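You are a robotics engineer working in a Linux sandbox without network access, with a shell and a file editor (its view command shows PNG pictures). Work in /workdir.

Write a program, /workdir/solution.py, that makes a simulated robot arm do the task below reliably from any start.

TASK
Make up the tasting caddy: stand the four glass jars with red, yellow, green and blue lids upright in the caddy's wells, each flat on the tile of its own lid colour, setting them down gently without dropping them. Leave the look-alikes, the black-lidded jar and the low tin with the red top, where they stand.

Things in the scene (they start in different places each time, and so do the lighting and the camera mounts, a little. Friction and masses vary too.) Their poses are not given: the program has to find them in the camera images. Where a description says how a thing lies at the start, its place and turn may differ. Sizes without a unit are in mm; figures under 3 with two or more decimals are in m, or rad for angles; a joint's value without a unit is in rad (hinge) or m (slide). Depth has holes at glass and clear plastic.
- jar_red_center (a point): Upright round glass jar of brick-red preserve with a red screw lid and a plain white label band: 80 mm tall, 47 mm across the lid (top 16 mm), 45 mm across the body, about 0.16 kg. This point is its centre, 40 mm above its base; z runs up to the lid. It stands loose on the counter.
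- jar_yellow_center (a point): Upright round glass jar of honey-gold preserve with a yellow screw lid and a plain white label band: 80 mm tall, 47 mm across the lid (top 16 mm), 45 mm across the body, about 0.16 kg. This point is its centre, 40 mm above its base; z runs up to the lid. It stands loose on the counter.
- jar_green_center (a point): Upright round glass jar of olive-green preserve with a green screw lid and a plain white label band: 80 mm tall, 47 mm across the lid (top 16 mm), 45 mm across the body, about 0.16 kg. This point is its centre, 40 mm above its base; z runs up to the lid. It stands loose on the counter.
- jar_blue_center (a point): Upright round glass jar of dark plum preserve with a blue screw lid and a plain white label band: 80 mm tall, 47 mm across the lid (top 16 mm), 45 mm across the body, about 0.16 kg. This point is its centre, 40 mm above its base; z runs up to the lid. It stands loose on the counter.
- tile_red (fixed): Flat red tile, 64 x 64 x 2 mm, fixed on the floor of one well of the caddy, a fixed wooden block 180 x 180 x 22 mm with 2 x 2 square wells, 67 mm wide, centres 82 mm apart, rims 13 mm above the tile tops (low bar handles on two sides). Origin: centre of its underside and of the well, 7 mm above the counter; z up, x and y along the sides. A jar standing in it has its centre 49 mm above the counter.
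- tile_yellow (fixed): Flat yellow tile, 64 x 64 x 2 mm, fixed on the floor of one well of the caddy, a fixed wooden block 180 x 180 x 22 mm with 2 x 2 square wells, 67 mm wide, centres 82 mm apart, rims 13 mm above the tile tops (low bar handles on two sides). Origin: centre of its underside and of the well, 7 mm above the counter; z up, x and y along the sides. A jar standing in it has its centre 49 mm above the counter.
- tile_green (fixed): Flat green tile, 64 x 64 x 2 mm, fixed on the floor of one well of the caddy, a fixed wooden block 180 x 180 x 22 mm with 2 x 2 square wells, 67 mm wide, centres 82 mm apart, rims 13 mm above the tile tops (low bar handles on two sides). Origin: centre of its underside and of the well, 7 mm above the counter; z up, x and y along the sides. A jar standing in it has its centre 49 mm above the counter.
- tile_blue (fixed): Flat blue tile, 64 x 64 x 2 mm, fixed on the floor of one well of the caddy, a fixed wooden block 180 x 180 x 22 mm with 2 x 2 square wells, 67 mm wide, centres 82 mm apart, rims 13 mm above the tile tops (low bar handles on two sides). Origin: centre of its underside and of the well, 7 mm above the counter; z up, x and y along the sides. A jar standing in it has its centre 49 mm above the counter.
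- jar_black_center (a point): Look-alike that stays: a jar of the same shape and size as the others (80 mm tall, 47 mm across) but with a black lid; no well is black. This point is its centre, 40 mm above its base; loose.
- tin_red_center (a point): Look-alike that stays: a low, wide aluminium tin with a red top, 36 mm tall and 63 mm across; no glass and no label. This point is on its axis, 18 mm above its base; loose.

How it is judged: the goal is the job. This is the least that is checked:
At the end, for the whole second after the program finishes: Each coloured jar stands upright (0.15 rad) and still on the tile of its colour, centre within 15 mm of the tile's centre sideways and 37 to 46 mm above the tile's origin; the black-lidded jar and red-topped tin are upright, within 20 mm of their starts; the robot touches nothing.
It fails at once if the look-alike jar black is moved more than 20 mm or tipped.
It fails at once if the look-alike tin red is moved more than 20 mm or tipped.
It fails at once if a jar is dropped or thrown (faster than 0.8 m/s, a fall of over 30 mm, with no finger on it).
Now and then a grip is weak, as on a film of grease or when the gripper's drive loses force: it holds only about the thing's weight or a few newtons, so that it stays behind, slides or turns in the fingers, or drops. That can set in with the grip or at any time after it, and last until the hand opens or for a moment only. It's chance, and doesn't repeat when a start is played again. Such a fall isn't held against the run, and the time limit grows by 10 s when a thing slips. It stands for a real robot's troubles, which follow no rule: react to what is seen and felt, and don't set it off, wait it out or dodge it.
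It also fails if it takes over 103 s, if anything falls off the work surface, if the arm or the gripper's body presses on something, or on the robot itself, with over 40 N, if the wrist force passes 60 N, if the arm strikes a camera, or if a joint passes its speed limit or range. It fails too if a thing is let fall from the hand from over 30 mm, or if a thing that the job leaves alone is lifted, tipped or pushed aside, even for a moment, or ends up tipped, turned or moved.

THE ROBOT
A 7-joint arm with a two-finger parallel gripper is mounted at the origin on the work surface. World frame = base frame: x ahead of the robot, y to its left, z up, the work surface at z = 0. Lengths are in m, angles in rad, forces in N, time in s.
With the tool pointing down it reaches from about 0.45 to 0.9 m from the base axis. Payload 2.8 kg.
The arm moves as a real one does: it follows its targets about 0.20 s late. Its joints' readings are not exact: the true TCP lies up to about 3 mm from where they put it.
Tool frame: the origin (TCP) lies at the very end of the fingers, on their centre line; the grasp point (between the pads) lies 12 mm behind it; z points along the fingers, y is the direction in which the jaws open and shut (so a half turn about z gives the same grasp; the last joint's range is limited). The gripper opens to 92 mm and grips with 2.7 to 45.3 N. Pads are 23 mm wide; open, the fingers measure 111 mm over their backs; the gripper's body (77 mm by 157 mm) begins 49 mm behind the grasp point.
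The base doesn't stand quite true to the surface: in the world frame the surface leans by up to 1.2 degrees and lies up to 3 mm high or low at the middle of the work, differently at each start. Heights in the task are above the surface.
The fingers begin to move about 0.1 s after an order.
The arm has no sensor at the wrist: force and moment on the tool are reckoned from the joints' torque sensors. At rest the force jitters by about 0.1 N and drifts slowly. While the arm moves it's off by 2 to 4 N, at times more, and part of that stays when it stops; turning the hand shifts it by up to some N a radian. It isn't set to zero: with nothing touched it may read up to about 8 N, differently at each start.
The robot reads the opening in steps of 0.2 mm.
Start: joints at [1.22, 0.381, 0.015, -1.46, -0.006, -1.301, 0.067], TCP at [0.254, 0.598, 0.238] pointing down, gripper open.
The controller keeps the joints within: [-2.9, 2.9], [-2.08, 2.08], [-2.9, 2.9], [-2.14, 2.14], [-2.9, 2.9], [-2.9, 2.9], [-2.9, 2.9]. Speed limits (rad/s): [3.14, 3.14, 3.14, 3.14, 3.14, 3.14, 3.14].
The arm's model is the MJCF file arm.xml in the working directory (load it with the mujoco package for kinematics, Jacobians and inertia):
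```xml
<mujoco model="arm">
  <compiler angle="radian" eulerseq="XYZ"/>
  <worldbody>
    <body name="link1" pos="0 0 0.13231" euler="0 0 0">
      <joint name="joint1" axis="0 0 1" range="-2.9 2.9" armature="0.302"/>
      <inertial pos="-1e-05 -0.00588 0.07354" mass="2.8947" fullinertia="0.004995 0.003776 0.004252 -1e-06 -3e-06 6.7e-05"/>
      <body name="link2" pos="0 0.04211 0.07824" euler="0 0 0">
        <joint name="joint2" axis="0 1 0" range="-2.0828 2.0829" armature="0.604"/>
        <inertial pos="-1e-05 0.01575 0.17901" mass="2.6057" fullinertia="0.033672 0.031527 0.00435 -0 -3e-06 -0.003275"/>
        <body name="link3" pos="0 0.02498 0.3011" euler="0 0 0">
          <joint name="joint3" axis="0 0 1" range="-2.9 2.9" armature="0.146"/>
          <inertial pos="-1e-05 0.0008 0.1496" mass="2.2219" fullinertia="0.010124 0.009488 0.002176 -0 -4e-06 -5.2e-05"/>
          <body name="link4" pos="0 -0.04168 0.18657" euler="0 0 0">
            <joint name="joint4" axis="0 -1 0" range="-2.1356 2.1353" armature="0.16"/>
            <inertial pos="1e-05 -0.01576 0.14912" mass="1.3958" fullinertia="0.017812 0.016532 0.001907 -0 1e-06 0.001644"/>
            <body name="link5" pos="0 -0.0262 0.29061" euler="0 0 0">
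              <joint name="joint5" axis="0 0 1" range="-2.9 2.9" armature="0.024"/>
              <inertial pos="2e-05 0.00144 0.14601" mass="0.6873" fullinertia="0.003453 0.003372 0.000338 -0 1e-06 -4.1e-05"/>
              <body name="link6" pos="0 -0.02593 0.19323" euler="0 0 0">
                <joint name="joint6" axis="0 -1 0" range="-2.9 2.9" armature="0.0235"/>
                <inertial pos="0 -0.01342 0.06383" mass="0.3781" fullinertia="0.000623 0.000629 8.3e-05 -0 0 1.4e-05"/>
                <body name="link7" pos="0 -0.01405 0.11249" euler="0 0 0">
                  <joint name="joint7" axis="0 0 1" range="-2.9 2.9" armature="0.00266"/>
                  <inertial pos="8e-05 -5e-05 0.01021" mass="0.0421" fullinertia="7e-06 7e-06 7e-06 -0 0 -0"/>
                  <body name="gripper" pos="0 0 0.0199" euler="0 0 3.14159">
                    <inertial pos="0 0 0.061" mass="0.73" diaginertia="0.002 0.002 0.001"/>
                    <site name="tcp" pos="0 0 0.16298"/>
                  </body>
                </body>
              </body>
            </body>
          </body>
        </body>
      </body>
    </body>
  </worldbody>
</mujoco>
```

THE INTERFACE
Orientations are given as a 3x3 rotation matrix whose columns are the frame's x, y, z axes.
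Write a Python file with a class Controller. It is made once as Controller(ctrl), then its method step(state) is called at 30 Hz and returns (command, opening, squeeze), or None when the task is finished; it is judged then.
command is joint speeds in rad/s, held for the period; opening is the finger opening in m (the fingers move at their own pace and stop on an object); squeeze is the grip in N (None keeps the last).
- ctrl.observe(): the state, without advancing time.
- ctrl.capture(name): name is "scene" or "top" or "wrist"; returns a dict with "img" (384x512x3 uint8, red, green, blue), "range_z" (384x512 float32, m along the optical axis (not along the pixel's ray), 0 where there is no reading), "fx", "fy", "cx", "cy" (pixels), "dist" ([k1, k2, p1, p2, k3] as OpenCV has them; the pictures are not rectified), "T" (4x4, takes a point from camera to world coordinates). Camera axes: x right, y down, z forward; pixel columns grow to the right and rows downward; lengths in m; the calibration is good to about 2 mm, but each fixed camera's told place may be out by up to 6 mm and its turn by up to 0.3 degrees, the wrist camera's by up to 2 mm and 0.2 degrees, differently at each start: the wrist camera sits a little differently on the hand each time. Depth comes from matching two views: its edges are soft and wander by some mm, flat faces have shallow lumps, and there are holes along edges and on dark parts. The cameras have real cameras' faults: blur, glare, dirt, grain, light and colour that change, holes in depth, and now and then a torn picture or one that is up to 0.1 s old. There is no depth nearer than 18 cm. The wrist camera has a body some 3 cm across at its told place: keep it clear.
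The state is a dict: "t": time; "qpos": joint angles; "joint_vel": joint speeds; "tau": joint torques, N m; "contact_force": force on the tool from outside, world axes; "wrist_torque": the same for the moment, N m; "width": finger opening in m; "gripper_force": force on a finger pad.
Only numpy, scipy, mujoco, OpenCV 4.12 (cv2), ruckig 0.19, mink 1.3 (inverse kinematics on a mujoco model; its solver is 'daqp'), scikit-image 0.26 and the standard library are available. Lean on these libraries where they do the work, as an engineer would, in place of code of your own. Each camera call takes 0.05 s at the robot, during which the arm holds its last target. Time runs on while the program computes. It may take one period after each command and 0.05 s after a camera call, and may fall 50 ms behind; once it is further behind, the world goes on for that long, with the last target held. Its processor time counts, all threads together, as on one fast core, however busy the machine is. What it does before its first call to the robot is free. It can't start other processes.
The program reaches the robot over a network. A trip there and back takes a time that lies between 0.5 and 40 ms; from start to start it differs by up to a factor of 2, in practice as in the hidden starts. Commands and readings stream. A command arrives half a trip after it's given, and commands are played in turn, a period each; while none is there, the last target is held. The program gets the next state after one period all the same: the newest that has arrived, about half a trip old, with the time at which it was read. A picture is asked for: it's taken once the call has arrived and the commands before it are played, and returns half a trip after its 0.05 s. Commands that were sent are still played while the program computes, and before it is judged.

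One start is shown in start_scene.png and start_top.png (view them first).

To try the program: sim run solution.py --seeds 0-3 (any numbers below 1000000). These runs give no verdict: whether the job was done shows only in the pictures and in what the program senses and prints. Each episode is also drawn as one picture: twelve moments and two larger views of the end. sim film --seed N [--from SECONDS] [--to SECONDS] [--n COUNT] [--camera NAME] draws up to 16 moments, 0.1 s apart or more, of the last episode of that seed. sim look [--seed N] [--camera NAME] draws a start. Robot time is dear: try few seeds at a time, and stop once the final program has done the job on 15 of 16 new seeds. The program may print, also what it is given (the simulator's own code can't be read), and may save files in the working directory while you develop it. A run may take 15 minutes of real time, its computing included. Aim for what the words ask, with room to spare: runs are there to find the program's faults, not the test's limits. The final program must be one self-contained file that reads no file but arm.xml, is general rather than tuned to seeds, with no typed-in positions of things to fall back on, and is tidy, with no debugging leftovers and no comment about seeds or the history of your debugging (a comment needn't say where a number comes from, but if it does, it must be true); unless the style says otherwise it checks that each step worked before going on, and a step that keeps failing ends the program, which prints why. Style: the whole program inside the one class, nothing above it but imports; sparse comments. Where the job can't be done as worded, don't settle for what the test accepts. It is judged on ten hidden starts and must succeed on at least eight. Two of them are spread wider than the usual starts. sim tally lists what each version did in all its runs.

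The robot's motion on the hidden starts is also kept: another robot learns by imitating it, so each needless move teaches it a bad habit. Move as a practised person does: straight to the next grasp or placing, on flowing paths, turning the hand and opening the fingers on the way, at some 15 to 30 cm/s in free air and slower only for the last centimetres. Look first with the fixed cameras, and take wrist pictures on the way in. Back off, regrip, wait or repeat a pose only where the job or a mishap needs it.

View /workdir/start_scene.png

View /workdir/start_top.png

```bash
cd /workdir; ls -la; cat arm.xml | head -5; sim --help; sim run --help; nproc
```

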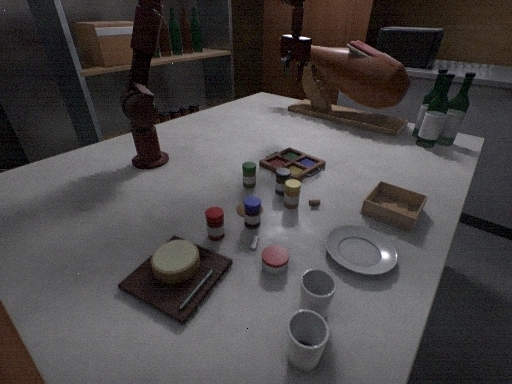

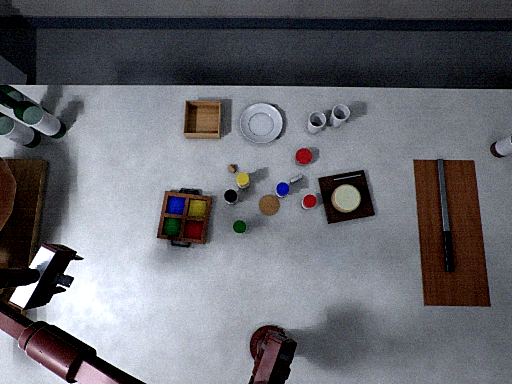

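```text
total 740
drwxr-xr-x  3 agent agent   4096 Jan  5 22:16 .
drwxr-xr-x 23 root  root    4096 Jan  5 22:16 ..
-rw-r--r--  1 agent agent   2398 Jan  1  1970 arm.xml
drwxr-xr-x  2 agent agent   4096 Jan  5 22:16 pics
-rw-r--r--  1 agent agent 355472 Jan  1  1970 start_scene.png
-rw-r--r--  1 agent agent 380966 Jan  1  1970 start_top.png
<mujoco model="arm">
  <compiler angle="radian" eulerseq="XYZ"/>
  <worldbody>
    <body name="link1" pos="0 0 0.13231" euler="0 0 0">
      <joint name="joint1" axis="0 0 1" range="-2.9 2.9" armature="0.302"/>
usage: sim [-h] {run,look,film,tally} ...

positional arguments:
  {run,look,film,tally}

options:
  -h, --help            show this help message and exit
usage: sim run [-h] [--seeds SEEDS] [--film] program

positional arguments:
  program

options:
  -h, --help     show this help message and exit
  --seeds SEEDS
  --film
4
```

```bash
cd /workdir; mkdir -p d; cat > grab.py <<'E'
import numpy as np, pickle, time, os
class Controller:
    def __init__(s, ctrl):
        s.c=ctrl
    def step(s, st):
        D={'st':st}
        for n in ['top','scene','wrist']:
            D[n]=[s.c.capture(n) for _ in range(3)]
        D['st2']=s.c.observe()
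        k=len(os.listdir('d'))
        f='d/g_%d.pkl'%(time.time()*1000)
        pickle.dump(D,open(f,'wb'))
        print(f,st,D['st2']['t'])
        for n in ['top','scene','wrist']:
            print(n,{k:v for k,v in D[n][0].items() if k not in('img','range_z')})
        return None
E
sim run grab.py --seeds 0-7; ls d pics; sim look --help
```

```text
seed 0: ran (1.76 s)
  peaks (forces smoothed over 0.04 s; joint_speed as a share of its limit): {'wrist_N': 0.02, 'joint_speed': 0.0}
  printed:
    d/g_1799187407050.pkl {'t': 0.0, 'qpos': array([ 1.22221935,  0.38090116,  0.01771879, -1.45998154, -0.0058695 ,
           -1.29825322,  0.06854054]), 'joint_vel': array([-0.00152066, -0.00069129, -0.00150222,  0.00073409,  0.00019967,
            0.00121007,  0.00019985]), 'tau': array([  0.51906992, -27.54977877,  -0.76717471,  12.54493275,
            -0.56042424,  -0.76512048,  -0.0784447 ]), 'contact_force': array([ 1.72114061,  2.10282104, -3.44534376]), 'wrist_torque': array([ 0.25200202, -0.42387972, -0.13365903]), 'gripper_force': 0.0, 'width': 0.091572} 0.4583
    top {'fx': 314.25600000000003, 'fy': 313.77600000000007, 'cx': 257.38800000000003, 'cy': 194.5, 'dist': array([-0.05363,  0.0599 ,  0.00045,  0.00134, -0.0205 ]), 'T': array([[-0.00731522, -0.98734939,  0.15839085,  0.33982013],
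           [-0.99993035,  0.00868959,  0.00798628,  0.01612407],
           [-0.0092616 , -0.1583214 , -0.98734419,  1.18894582],
           [ 0.        ,  0.        ,  0.        ,  1.        ]])}
    scene {'fx': 278.93333333333334, 'fy': 278.93333333333334, 'cx': 255.76666666666668, 'cy': 191.76666666666668, 'dist': array([0., 0., 0., 0., 0.]), 'T': array([[ 0.80545943,  0.33479417, -0.48902758,  0.92467126],
           [ 0.59260352, -0.44453956,  0.67171843, -0.53170352],
           [ 0.00749532, -0.83084141, -0.55645878,  0.52888889],
           [ 0.        ,  0.        ,  0.        ,  1.        ]])}
    wrist {'fx': 348.34400000000005, 'fy': 347.44800000000004, 'cx': 248.9, 'cy': 193.708, 'dist': array([-0.05274,  0.05876,  0.00074,  0.00044, -0.01921]), 'T': array([[ 9.21168608e-01, -3.74938707e-01, -1.04256228e-01,
             2.80987966e-01],
           [-3.89162937e-01, -8.88030370e-01, -2.44855611e-01,
             6.63250087e-01],
           [-7.76850867e-04,  2.66125962e-01, -9.63937949e-01,
             3.81508162e-01],
           [ 0.00000000e+00,  0.00000000e+00,  0.00000000e+00,
             1.00000000e+00]])}
seed 1: ran (1.76 s)
  peaks (forces smoothed over 0.04 s; joint_speed as a share of its limit): {'wrist_N': 0.24, 'joint_speed': 0.0}
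  printed:
    d/g_1799187407417.pkl {'t': 0.0, 'qpos': array([ 1.22248185,  0.3809136 ,  0.0177449 , -1.45999607, -0.00571721,
           -1.29828528,  0.06878883]), 'joint_vel': array([-2.57479055e-03, -7.82646740e-05,  9.69340305e-05,  1.65552295e-03,
           -7.67751564e-04,  1.92213364e-03,  4.42901046e-05]), 'tau': array([  0.32841582, -24.94989147,  -0.31492725,  13.39420202,
            -0.83289431,   0.51799921,  -0.10882631]), 'contact_force': array([-0.01982483, -2.86397977, -0.91161323]), 'wrist_torque': array([-0.12980123,  0.04483809, -0.15128813]), 'gripper_force': 0.0, 'width': 0.091572} 0.4583
    top {'fx': 314.25600000000003, 'fy': 313.77600000000007, 'cx': 257.38800000000003, 'cy': 194.5, 'dist': array([-0.05363,  0.0599 ,  0.00045,  0.00134, -0.0205 ]), 'T': array([[-1.99685581e-02, -9.88340160e-01,  1.50946962e-01,
             3.41931882e-01],
           [-9.99797120e-01,  2.01384414e-02, -4.03297539e-04,
             4.12579783e-02],
           [-2.64124139e-03, -1.50924391e-01, -9.88541781e-01,
             1.21030342e+00],
           [ 0.00000000e+00,  0.00000000e+00,  0.00000000e+00,
             1.00000000e+00]])}
    scene {'fx': 278.93333333333334, 'fy': 278.93333333333334, 'cx': 255.76666666666668, 'cy': 191.76666666666668, 'dist': array([0., 0., 0., 0., 0.]), 'T': array([[ 0.81518218,  0.29349818, -0.4993364 ,  0.93539729],
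           [ 0.57916956, -0.42253762,  0.69715463, -0.54665747],
           [-0.0063748 , -0.85750847, -0.51443035,  0.48786337],
           [ 0.        ,  0.        ,  0.        ,  1.        ]])}
    wrist {'fx': 348.34400000000005, 'fy': 347.44800000000004, 'cx': 248.9, 'cy': 193.708, 'dist': array([-0.05274,  0.05876,  0.00074,  0.00044, -0.01921]), 'T': array([[ 9.21138271e-01, -3.75006408e-01, -1.04280776e-01,
             2.80875260e-01],
           [-3.89234787e-01, -8.87981074e-01, -2.44920174e-01,
             6.63285680e-01],
           [-7.52721288e-04,  2.66195051e-01, -9.63918891e-01,
             3.81506650e-01],
           [ 0.00000000e+00,  0.00000000e+00,  0.00000000e+00,
             1.00000000e+00]])}
seed 2: ran (1.76 s)
  peaks (forces smoothed over 0.04 s; joint_speed as a share of its limit): {'wrist_N': 0.01, 'joint_speed': 0.0}
  printed:
    d/g_1799187407021.pkl {'t': 0.0, 'qpos': array([ 1.21905718,  0.38371377,  0.0176947 , -1.45999097, -0.0031017 ,
           -1.30081222,  0.06831074]), 'joint_vel': array([ 6.34955788e-04,  4.84562304e-04,  5.27950434e-04, -1.93779972e-04,
            4.72377277e-04, -4.82507936e-04, -7.20670124e-05]), 'tau': array([-3.77889192e-03, -2.31768409e+01, -1.28454532e+00,  1.34779264e+01,
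           -8.97942030e-01, -3.07228741e-01, -3.08476314e-02]), 'contact_force': array([-0.13946025, -0.38485791, -3.18538344]), 'wrist_torque': array([ 0.1352957 ,  0.21033321, -0.03244992]), 'gripper_force': 0.0, 'width': 0.091572} 0.4583
    top {'fx': 314.25600000000003, 'fy': 313.77600000000007, 'cx': 257.38800000000003, 'cy': 194.5, 'dist': array([-0.05363,  0.0599 ,  0.00045,  0.00134, -0.0205 ]), 'T': array([[ 0.01437006, -0.98597771,  0.1662572 ,  0.32906819],
           [-0.99980507, -0.01642027, -0.0109635 ,  0.04006756],
           [ 0.01353975, -0.16606724, -0.98602147,  1.21165842],
           [ 0.        ,  0.        ,  0.        ,  1.        ]])}
    scene {'fx': 278.93333333333334, 'fy': 278.93333333333334, 'cx': 255.76666666666668, 'cy': 191.76666666666668, 'dist': array([0., 0., 0., 0., 0.]), 'T': array([[ 0.79949888,  0.3268366 , -0.50396367,  0.94197304],
           [ 0.60058677, -0.4487288 ,  0.66176884, -0.52676858],
           [-0.00985274, -0.83175736, -0.55505191,  0.51155611],
           [ 0.        ,  0.        ,  0.        ,  1.        ]])}
    wrist {'fx': 348.34400000000005, 'fy': 347.44800000000004, 'cx': 248.9, 'cy': 193.708, 'dist': array([-0.05274,  0.05876,  0.00074,  0.00044, -0.01921]), 'T': array([[ 0.91969996, -0.37707924, -0.10937656,  0.28278288],
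           [-0.3926096 , -0.8854731 , -0.24858621,  0.66249725],
           [-0.0031133 ,  0.27156701, -0.9624145 ,  0.37918183],
           [ 0.        ,  0.        ,  0.        ,  1.        ]])}
seed 3: ran (1.76 s)
  peaks (forces smoothed over 0.04 s; joint_speed as a share of its limit): {'wrist_N': 0.02, 'joint_speed': 0.0}
  printed:
    d/g_1799187406983.pkl {'t': 0.0, 'qpos': array([ 1.21852852,  0.38091229,  0.01758677, -1.45998144, -0.00308039,
           -1.30084112,  0.06747124]), 'joint_vel': array([ 0.0001748 ,  0.00035121, -0.00036997, -0.00046983,  0.00013901,
           -0.00063114,  0.00010652]), 'tau': array([  1.02758015, -24.49727517,  -0.23344751,  10.98951569,
            -0.25759382,  -0.49759472,   0.03454967]), 'contact_force': array([1.25379525, 0.56542412, 1.2313342 ]), 'wrist_torque': array([ 0.07592813, -0.11164497, -0.03118422]), 'gripper_force': 0.0, 'width': 0.091572} 0.4583
    top {'fx': 314.25600000000003, 'fy': 313.77600000000007, 'cx': 257.38800000000003, 'cy': 194.5, 'dist': array([-0.05363,  0.0599 ,  0.00045,  0.00134, -0.0205 ]), 'T': array([[ 0.0234186 , -0.98804745,  0.15236077,  0.32233067],
           [-0.99964941, -0.02125991,  0.01578225,  0.03311955],
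           [-0.01235444, -0.15267695, -0.98819893,  1.20773586],
           [ 0.        ,  0.        ,  0.        ,  1.        ]])}
    scene {'fx': 278.93333333333334, 'fy': 278.93333333333334, 'cx': 255.76666666666668, 'cy': 191.76666666666668, 'dist': array([0., 0., 0., 0., 0.]), 'T': array([[ 0.80057956,  0.3483634 , -0.48756057,  0.93267915],
           [ 0.5990559 , -0.44587604,  0.66507637, -0.5380608 ],
           [ 0.01429669, -0.82452259, -0.5656484 ,  0.52247355],
           [ 0.        ,  0.        ,  0.        ,  1.        ]])}
    wrist {'fx': 348.34400000000005, 'fy': 347.44800000000004, 'cx': 248.9, 'cy': 193.708, 'dist': array([-0.05274,  0.05876,  0.00074,  0.00044, -0.01921]), 'T': array([[ 0.91979712, -0.37714305, -0.10833456,  0.28296249],
           [-0.39238116, -0.88627409, -0.2460798 ,  0.66189977],
           [-0.00320683,  0.26885193, -0.96317618,  0.38120657],
           [ 0.        ,  0.        ,  0.        ,  1.        ]])}
seed 4: ran (1.76 s)
  peaks (forces smoothed over 0.04 s; joint_speed as a share of its limit): {'wrist_N': 0.16, 'joint_speed': 0.0}
  printed:
    d/g_1799187412452.pkl {'t': 0.0, 'qpos': array([ 1.22233755,  0.38091669,  0.0176747 , -1.4599714 , -0.00588865,
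           -1.29829516,  0.06824427]), 'joint_vel': array([ 0.00222843, -0.00093305,  0.00218006,  0.00018771,  0.00097308,
           -0.00019994, -0.00183467]), 'tau': array([ -2.2519304 , -25.23922143,  -2.72853013,  13.26752157,
            -1.88353783,   0.59818871,  -0.23698078]), 'contact_force': array([-3.76736528, -0.83403795, -0.84127921]), 'wrist_torque': array([-0.07392758,  0.57926763, -0.21726366]), 'gripper_force': 0.0, 'width': 0.091572} 0.4583
    top {'fx': 314.25600000000003, 'fy': 313.77600000000007, 'cx': 257.38800000000003, 'cy': 194.5, 'dist': array([-0.05363,  0.0599 ,  0.00045,  0.00134, -0.0205 ]), 'T': array([[ 0.01171311, -0.98745773,  0.15744853,  0.3372255 ],
           [-0.99987851, -0.00994692,  0.01200091,  0.03111241],
           [-0.01028426, -0.15756997, -0.98745427,  1.21599039],
           [ 0.        ,  0.        ,  0.        ,  1.        ]])}
    scene {'fx': 278.93333333333334, 'fy': 278.93333333333334, 'cx': 255.76666666666668, 'cy': 191.76666666666668, 'dist': array([0., 0., 0., 0., 0.]), 'T': array([[ 0.79096926,  0.31111288, -0.52685521,  0.94669766],
           [ 0.61144757, -0.43337217,  0.66205772, -0.50814537],
           [-0.0223497 , -0.84581164, -0.53301328,  0.51919312],
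           [ 0.        ,  0.        ,  0.        ,  1.        ]])}
    wrist {'fx': 348.34400000000005, 'fy': 347.44800000000004, 'cx': 248.9, 'cy': 193.708, 'dist': array([-0.05274,  0.05876,  0.00074,  0.00044, -0.01921]), 'T': array([[ 9.21313272e-01, -3.74599246e-01, -1.04198174e-01,
             2.80885397e-01],
           [-3.88820318e-01, -8.88153089e-01, -2.44954794e-01,
             6.63283912e-01],
           [-7.84048623e-04,  2.66194470e-01, -9.63919026e-01,
             3.81505878e-01],
           [ 0.00000000e+00,  0.00000000e+00,  0.00000000e+00,
             1.00000000e+00]])}
seed 5: ran (1.76 s)
  peaks (forces smoothed over 0.04 s; joint_speed as a share of its limit): {'wrist_N': 0.15, 'joint_speed': 0.0}
  printed:
    d/g_1799187412087.pkl {'t': 0.0, 'qpos': array([ 1.22226251,  0.38369853,  0.01771079, -1.46001397, -0.0057322 ,
           -1.30079912,  0.06862308]), 'joint_vel': array([-0.00010003, -0.00102599,  0.00057429,  0.00021789, -0.00072192,
           -0.00110613, -0.00157895]), 'tau': array([ -0.07012792, -21.92289335,  -0.86088909,  13.3325565 ,
            -0.40918232,   0.5437711 ,   0.52816329]), 'contact_force': array([-0.020162  , -2.29091967, -0.62922572]), 'wrist_torque': array([-0.67498095, -0.11870382,  0.46015948]), 'gripper_force': 0.0, 'width': 0.091572} 0.4583
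    top {'fx': 314.25600000000003, 'fy': 313.77600000000007, 'cx': 257.38800000000003, 'cy': 194.5, 'dist': array([-0.05363,  0.0599 ,  0.00045,  0.00134, -0.0205 ]), 'T': array([[-1.60801653e-02, -9.87927947e-01,  1.54077253e-01,
             3.32299905e-01],
           [-9.99870622e-01,  1.59510396e-02, -2.07433047e-03,
             3.11854410e-02],
           [-4.08403308e-04, -1.54090674e-01, -9.88056627e-01,
             1.19776258e+00],
           [ 0.00000000e+00,  0.00000000e+00,  0.00000000e+00,
             1.00000000e+00]])}
    scene {'fx': 278.93333333333334, 'fy': 278.93333333333334, 'cx': 255.76666666666668, 'cy': 191.76666666666668, 'dist': array([0., 0., 0., 0., 0.]), 'T': array([[ 0.81132747,  0.32916875, -0.48311041,  0.93099919],
           [ 0.58400351, -0.41930816,  0.69506875, -0.54679918],
           [ 0.02622277, -0.84606655, -0.53243193,  0.50753791],
           [ 0.        ,  0.        ,  0.        ,  1.        ]])}
    wrist {'fx': 348.34400000000005, 'fy': 347.44800000000004, 'cx': 248.9, 'cy': 193.708, 'dist': array([-0.05274,  0.05876,  0.00074,  0.00044, -0.01921]), 'T': array([[ 9.21121325e-01, -3.74563548e-01, -1.06007799e-01,
             2.81034187e-01],
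           [-3.89275426e-01, -8.86577765e-01, -2.49888993e-01,
             6.63293919e-01],
           [-3.84849610e-04,  2.71444311e-01, -9.62454070e-01,
             3.79289363e-01],
           [ 0.00000000e+00,  0.00000000e+00,  0.00000000e+00,
             1.00000000e+00]])}
seed 6: ran (1.76 s)
  peaks (forces smoothed over 0.04 s; joint_speed as a share of its limit): {'wrist_N': 0.27, 'joint_speed': 0.0}
  printed:
    d/g_1799187412486.pkl {'t': 0.0, 'qpos': array([ 1.22246323,  0.38368796,  0.01769901, -1.4600013 , -0.00315509,
           -1.30081545,  0.06881382]), 'joint_vel': array([-0.00357996, -0.0004505 , -0.00320361,  0.00123558, -0.00237425,
           -0.00089466,  0.00038164]), 'tau': array([ -1.78970069, -20.84404777,  -2.5332259 ,  10.78303967,
            -0.87868895,  -1.00502827,   0.18964013]), 'contact_force': array([-0.60003338,  3.18083717,  0.25444409]), 'wrist_torque': array([0.4302794 , 0.06792032, 0.17187489]), 'gripper_force': 0.0, 'width': 0.091572} 0.4583
    top {'fx': 314.25600000000003, 'fy': 313.77600000000007, 'cx': 257.38800000000003, 'cy': 194.5, 'dist': array([-0.05363,  0.0599 ,  0.00045,  0.00134, -0.0205 ]), 'T': array([[ 1.26699563e-02, -9.91609605e-01,  1.28646270e-01,
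             3.76175776e-01],
           [-9.99919673e-01, -1.25202828e-02,  1.97211993e-03,
             2.15915850e-02],
           [-3.44885384e-04, -1.28660923e-01, -9.91688584e-01,
             1.20532606e+00],
           [ 0.00000000e+00,  0.00000000e+00,  0.00000000e+00,
             1.00000000e+00]])}
    scene {'fx': 278.93333333333334, 'fy': 278.93333333333334, 'cx': 255.76666666666668, 'cy': 191.76666666666668, 'dist': array([0., 0., 0., 0., 0.]), 'T': array([[ 0.81094848,  0.31150042, -0.49530804,  0.93360287],
           [ 0.58508931, -0.44002529,  0.68121086, -0.53339915],
           [-0.0057506 , -0.84222635, -0.53909341,  0.51969   ],
           [ 0.        ,  0.        ,  0.        ,  1.        ]])}
    wrist {'fx': 348.34400000000005, 'fy': 347.44800000000004, 'cx': 248.9, 'cy': 193.708, 'dist': array([-0.05274,  0.05876,  0.00074,  0.00044, -0.01921]), 'T': array([[ 0.92083293, -0.37454301, -0.10855523,  0.2805843 ],
           [-0.38994559, -0.88656636, -0.24888256,  0.66344051],
           [-0.00302419,  0.2715099 , -0.9624309 ,  0.37919004],
           [ 0.        ,  0.        ,  0.        ,  1.        ]])}
seed 7: ran (1.76 s)
  peaks (forces smoothed over 0.04 s; joint_speed as a share of its limit): {'wrist_N': 0.02, 'joint_speed': 0.0}
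  printed:
    d/g_1799187413056.pkl {'t': 0.0, 'qpos': array([ 1.21855567,  0.38091544,  0.01767256, -1.46000997, -0.00306034,
           -1.30085496,  0.06801052]), 'joint_vel': array([ 0.00032618, -0.00018391,  0.00134198, -0.00024913,  0.00103114,
            0.00027552, -0.00064314]), 'tau': array([  1.16002536, -25.23279889,  -0.02816518,  12.61443398,
            -0.24763693,   0.08092168,   0.05078811]), 'contact_force': array([ 0.74392538, -2.16223932,  0.09607175]), 'wrist_torque': array([-0.24511559, -0.08159562,  0.00111098]), 'gripper_force': 0.0, 'width': 0.091572} 0.4583
    top {'fx': 314.25600000000003, 'fy': 313.77600000000007, 'cx': 257.38800000000003, 'cy': 194.5, 'dist': array([-0.05363,  0.0599 ,  0.00045,  0.00134, -0.0205 ]), 'T': array([[ 0.02971996, -0.98315112,  0.18036241,  0.30753896],
           [-0.99916824, -0.02418044,  0.03283507,  0.01115941],
           [-0.02792059, -0.18118825, -0.98305201,  1.19072045],
           [ 0.        ,  0.        ,  0.        ,  1.        ]])}
    scene {'fx': 278.93333333333334, 'fy': 278.93333333333334, 'cx': 255.76666666666668, 'cy': 191.76666666666668, 'dist': array([0., 0., 0., 0., 0.]), 'T': array([[ 0.82733695,  0.29120112, -0.48032851,  0.91410957],
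           [ 0.56163298, -0.44263745,  0.69902825, -0.55095355],
           [-0.00905357, -0.84810023, -0.52975847,  0.48932171],
           [ 0.        ,  0.        ,  0.        ,  1.        ]])}
    wrist {'fx': 348.34400000000005, 'fy': 347.44800000000004, 'cx': 248.9, 'cy': 193.708, 'dist': array([-0.05274,  0.05876,  0.00074,  0.00044, -0.01921]), 'T': array([[ 0.91962805, -0.37750486, -0.10850955,  0.2829122 ],
           [-0.39277662, -0.88611764, -0.24601232,  0.66192855],
           [-0.00328138,  0.26885985, -0.96317372,  0.3812038 ],
           [ 0.        ,  0.        ,  0.        ,  1.        ]])}
8 run
d:
g_1799187406983.pkl
g_1799187407021.pkl
g_1799187407050.pkl
g_1799187407417.pkl
g_1799187412087.pkl
g_1799187412452.pkl
g_1799187412486.pkl
g_1799187413056.pkl

pics:
usage: sim look [-h] [--seed SEED] [--camera CAMERA]

options:
  -h, --help       show this help message and exit
  --seed SEED
  --camera CAMERA
```

```bash
cd /workdir/d; i=0; for k in 7407050 7407417 7407021 7406983 7412452 7412087 7412486 7413056; do mv g_179918$k.pkl s$i.pkl; i=$((i+1)); done; cd ..
cat > v.py <<'E'
import pickle,cv2,numpy as np
D=[pickle.load(open(f'd/s{i}.pkl','rb')) for i in range(8)]
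def grid(L,n): return np.vstack([np.hstack(L[i:i+n]) for i in range(0,len(L),n)])
cv2.imwrite('pics/a.png',grid([cv2.resize(d['top'][0]['img'][70:290,110:410,::-1],None,fx=2,fy=2,interpolation=cv2.INTER_CUBIC) for d in D]+[np.zeros((440,600,3),np.uint8)],3))
def H(c):
    u,v=np.meshgrid(np.arange(512.),np.arange(384.))
    K=np.array([[c['fx'],0,c['cx']],[0,c['fy'],c['cy']],[0,0,1]])
    n=cv2.undistortPoints(np.stack([u,v],-1).reshape(-1,1,2),K,c['dist']).reshape(384,512,2)
    P=np.dstack([n,np.ones((384,512))])*c['range_z'][...,None]@c['T'][:3,:3].T+c['T'][:3,3]
    im=cv2.applyColorMap(np.clip((P[...,2]+.02)/.14*255,0,255).astype(np.uint8),cv2.COLORMAP_TURBO); im[c['range_z']==0]=0
    return im
cv2.imwrite('pics/b.png',grid([cv2.resize(H(d['top'][0])[70:290,110:410],None,fx=2,fy=2,interpolation=0) for d in D]+[np.zeros((440,600,3),np.uint8)],3))
cv2.imwrite('pics/c.png',grid([d['scene'][0]['img'][...,::-1] for d in D[:6]]+[H(D[0]['scene'][0]),D[0]['wrist'][0]['img'][...,::-1],H(D[0]['wrist'][0])],3))
E
python3 v.py
```

View /workdir/pics/a.png

View /workdir/pics/b.png

View /workdir/pics/c.png

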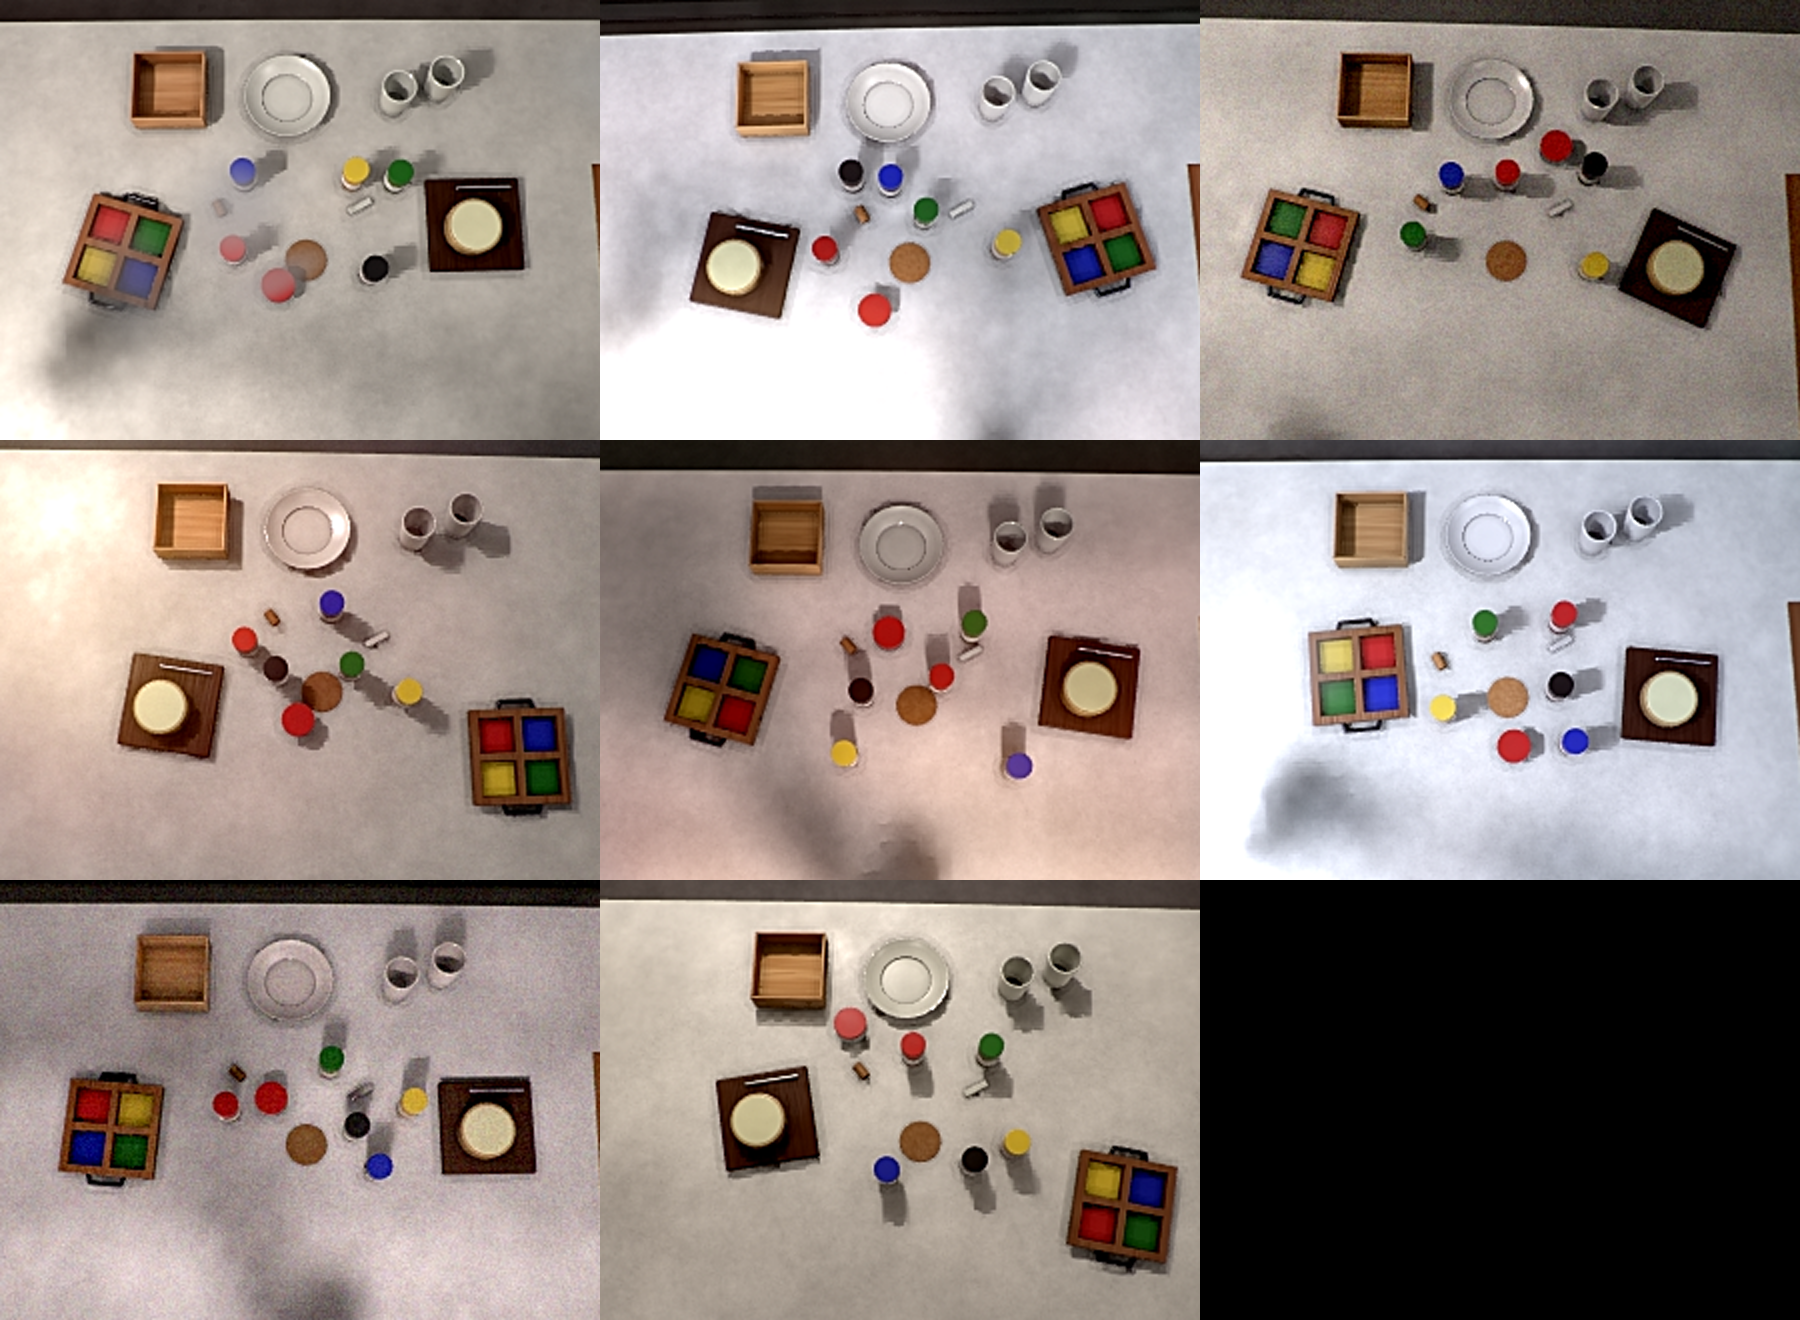

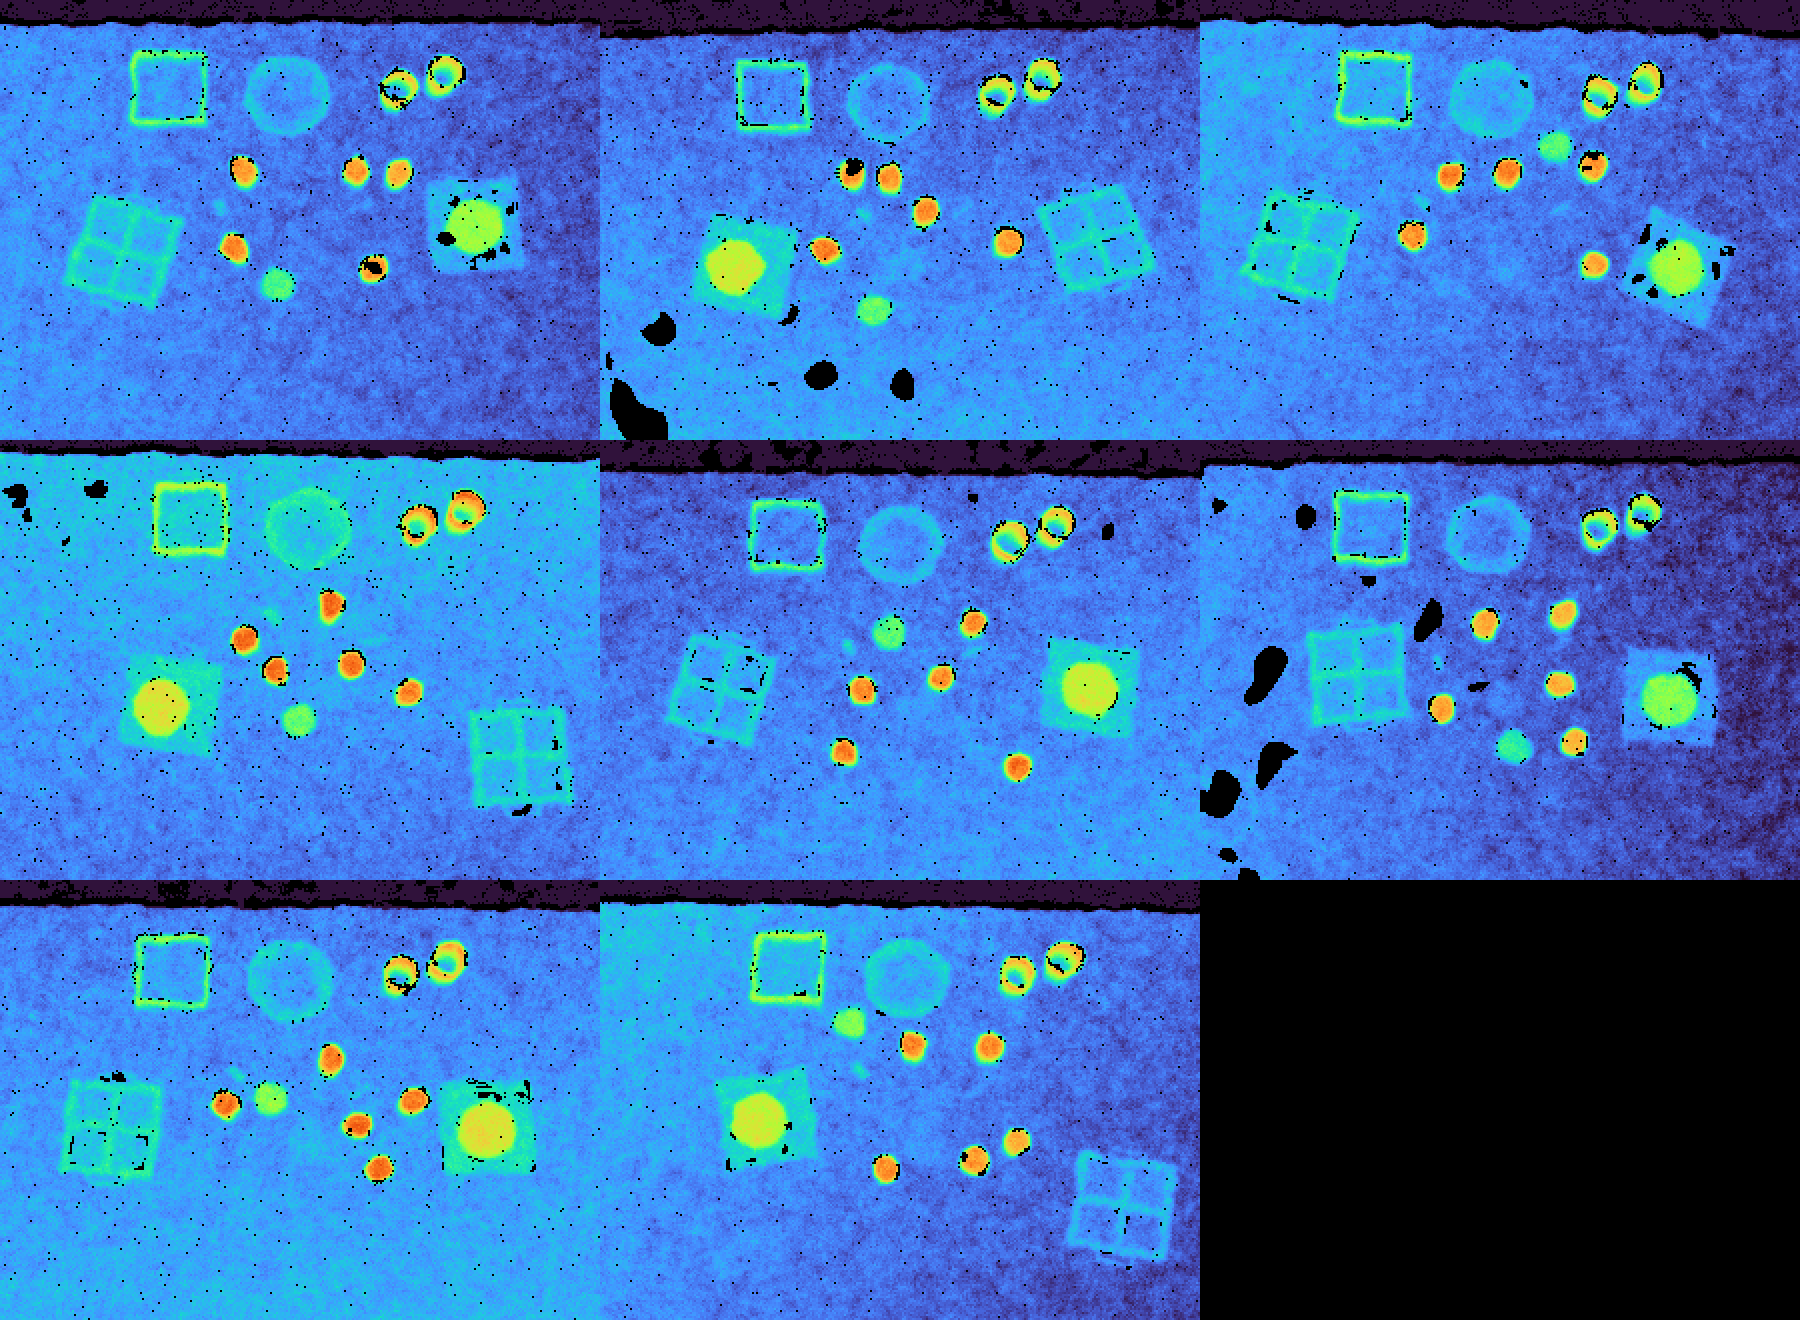

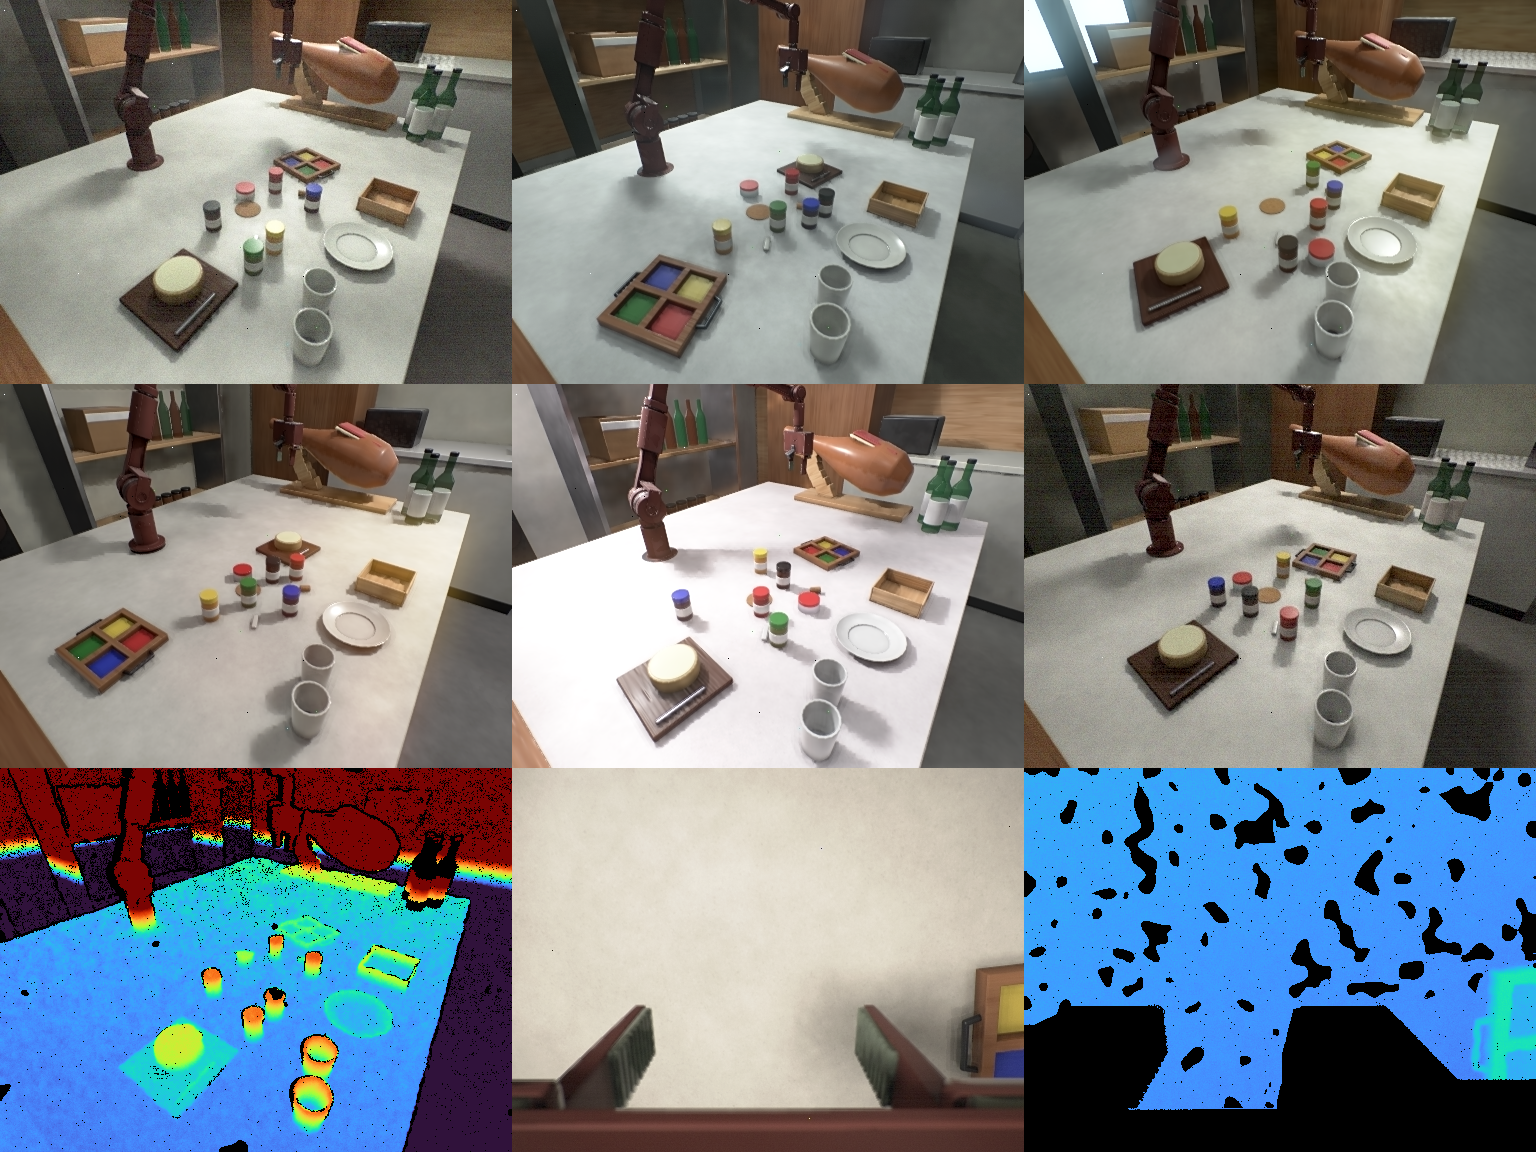

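```bash
cd /workdir; cat > probe.py <<'E'
import numpy as np, pickle, mujoco, cv2
from scipy.spatial.transform import Rotation as Ro
class Controller:
    def __init__(s, ctrl):
        s.c=ctrl; s.m=mujoco.MjModel.from_xml_path('arm.xml'); s.d=mujoco.MjData(s.m); s.g=None; s.log=[]; s.pics=[]; s.op=.092; s.sq=25
    def fk(s,q):
        s.d.qpos[:]=q; mujoco.mj_forward(s.m,s.d); return s.d.site_xpos[0].copy(), s.d.site_xmat[0].reshape(3,3).copy()
    def to(s,p,R):
        q=s.q.copy()
        for i in range(3):
            a,B=s.fk(q); J=np.zeros((6,7)); mujoco.mj_jacSite(s.m,s.d,J[:3],J[3:],0); J[:,2]=0
            q+=np.linalg.pinv(J)@np.r_[p-a,Ro.from_matrix(R@B.T).as_rotvec()]
        v=(q-s.q)*30; s.q=q; return v
    def cap(s,n='wrist'):
        c=s.c.capture(n); c['st0']=s.st; c['st']=s.c.observe(); c['name']=n; s.pics.append(c); return c
    def mv(s,p,R,T,every=0,stop=None):
        a,B=s.fk(s.q); w=Ro.from_matrix(R@B.T).as_rotvec(); n=int(T*30)
        for i in range(1,n+1):
            u=i/n; u=u*u*(3-2*u) if not stop else u
            yield s.to(a+(p-a)*u,Ro.from_rotvec(w*u).as_matrix()@B)
            if every and i%every==0: s.cap()
            if stop and stop(): return
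    def wait(s,T):
        for i in range(int(T*30)): yield np.zeros(7)
    def cloud(s,c):
        u,v=np.meshgrid(np.arange(512.),np.arange(384.))
        K=np.array([[c['fx'],0,c['cx']],[0,c['fy'],c['cy']],[0,0,1]])
        n=cv2.undistortPoints(np.stack([u,v],-1).reshape(-1,1,2),K,c['dist']).reshape(384,512,2)
        return np.dstack([n,np.ones((384,512))])*c['range_z'][...,None]@c['T'][:3,:3].T+c['T'][:3,3]
    def blue(s,c,lo,hi):
        P=s.cloud(c); I=c['img'].astype(float); m=(I[...,2]-I[...,:2].max(-1)>40)&(P[...,2]>lo)&(P[...,2]<hi)
        return np.median(P[m],0)
    def run(s):
        s.q=s.st['qpos'].copy()
        c=s.cap('top'); s.cap('scene'); j=s.blue(c,.05,.1); t=s.blue(c,-.02,.035)
        R=s.fk(s.q)[1]; R=Ro.from_euler('z',-1.17+1.2).as_matrix()@R
        yield from s.mv(j+[0,.15,.1],R,3)
        yield from s.mv(j+[0,0,.05],R,1.0,3)
        yield from s.wait(.7)
        for i in range(3): c=s.cap()
        j2=s.blue(c,.05,.1); print(j,j2,t); t=t+j2-j; j=j2; s.op=.074
        yield from s.mv(j+[0,0,.03],R,.5,5)
        yield from s.mv(j+[0,0,-.03],R,.8,6)
        yield from s.wait(.5); s.cap(); s.op=0
        yield from s.wait(1); s.cap(); s.cap('scene')
        yield from s.mv(j+[0,0,.08],R,.8,8)
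        yield from s.mv(t+[0,0,.15],R,1.6,4)
        yield from s.wait(.5); s.cap()
        yield from s.mv(t+[0,0,.065],R,1,6)
        yield from s.wait(.5); f=s.st['contact_force'][2]
        yield from s.mv(t+[0,0,.04],R,1.3,0,lambda: s.st['contact_force'][2]-f>5)
        yield from s.wait(.7); s.op=.07
        yield from s.wait(.7); s.cap()
        yield from s.mv(t+[0,0,.15],R,1,10)
        yield from s.wait(.5); s.cap(); s.cap('top'); s.cap('scene')
        pickle.dump((s.log,s.pics),open('d/probe.pkl','wb'))
    def step(s, st):
        s.st=st
        if s.g is None: s.g=s.run()
        v=next(s.g,None)
        if v is None: return None
        s.log.append(dict(st,qc=s.q.copy(),op=s.op))
        return v,s.op,s.sq
E
sim run probe.py --seeds 1
cat > v2.py <<'E'
import pickle,cv2,numpy as np,probe
np.set_printoptions(precision=4,suppress=True,linewidth=160)
L,P=pickle.load(open('d/probe.pkl','rb')); C=probe.Controller(None)
W=[p for p in P if p['name']=='wrist']
for i,p in enumerate(W):
    a,R=C.fk(p['st']['qpos']); a0,R0=C.fk(p['st0']['qpos'])
    print(i,round(p['st0']['t'],3),round(p['st']['t'],3),R.T@(p['T'][:3,3]-a),R0.T@(p['T'][:3,3]-a0),C.blue(p,.05,.1) if i<16 else '')
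print(R.T@p['T'][:3,:3])
def grid(L,n): return np.vstack([np.hstack(L[i:i+n]) for i in range(0,len(L),n)])
cv2.imwrite('pics/a.png',grid([W[i]['img'][...,::-1] for i in [4,7,10,17,20,23,32,36,39,42,45]]+[[p for p in P if p['name']=='scene'][1]['img'][...,::-1]],3))
import matplotlib; matplotlib.use('Agg'); import matplotlib.pyplot as plt
t=[l['t'] for l in L]; a=np.array([C.fk(l['qpos'])[0] for l in L]); b=np.array([C.fk(l['qc'])[0] for l in L])
f,x=plt.subplots(5,figsize=(18,14),sharex=True); x[0].plot(t,a);x[0].plot(t,b,'--');x[1].plot(t,(a-b)*1e3);x[1].set_ylim(-8,8);x[2].plot(t,[l['contact_force'] for l in L]);x[3].plot(t,[(l['width'],l['op']) for l in L]);x[4].plot(t,[l['gripper_force'] for l in L])
[k.grid() for k in x];plt.tight_layout();plt.savefig('pics/b.png')
E
python3 v2.py
```

```text
seed 1: stopped at 18.78 s: the program stopped with an error, or used up its computing time (18.78 s, 0.07 s of it while the program computed)
  peaks (forces smoothed over 0.04 s; joint_speed as a share of its limit): {'wrist_N': 18.32, 'joint_speed': 0.15}
  printed:
    Traceback (most recent call last):
      File "/workdir/probe.py", line 60, in step
        v=next(s.g,None)
      File "/workdir/probe.py", line 56, in run
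        pickle.dump((s.log,s.pics),open('d/probe.pkl','wb'))
        ~~~~~~~~~~~^^^^^^^^^^^^^^^^^^^^^^^^^^^^^^^^^^^^^^^^^
    OSError: [Errno 27] File too large
    [0.65118375 0.0472733  0.07781855] [0.65788788 0.04140092 0.07635634] [ 0.48873072 -0.32010131  0.01193369]
seed 1 drawn, picture: /workdir/pics/film_9_1.png
1 run
Traceback (most recent call last):
  File "/workdir/v2.py", line 3, in <module>
    L,P=pickle.load(open('d/probe.pkl','rb')); C=probe.Controller(None)
        ~~~~~~~~~~~^^^^^^^^^^^^^^^^^^^^^^^^^^
_pickle.UnpicklingError: pickle data was truncated
```

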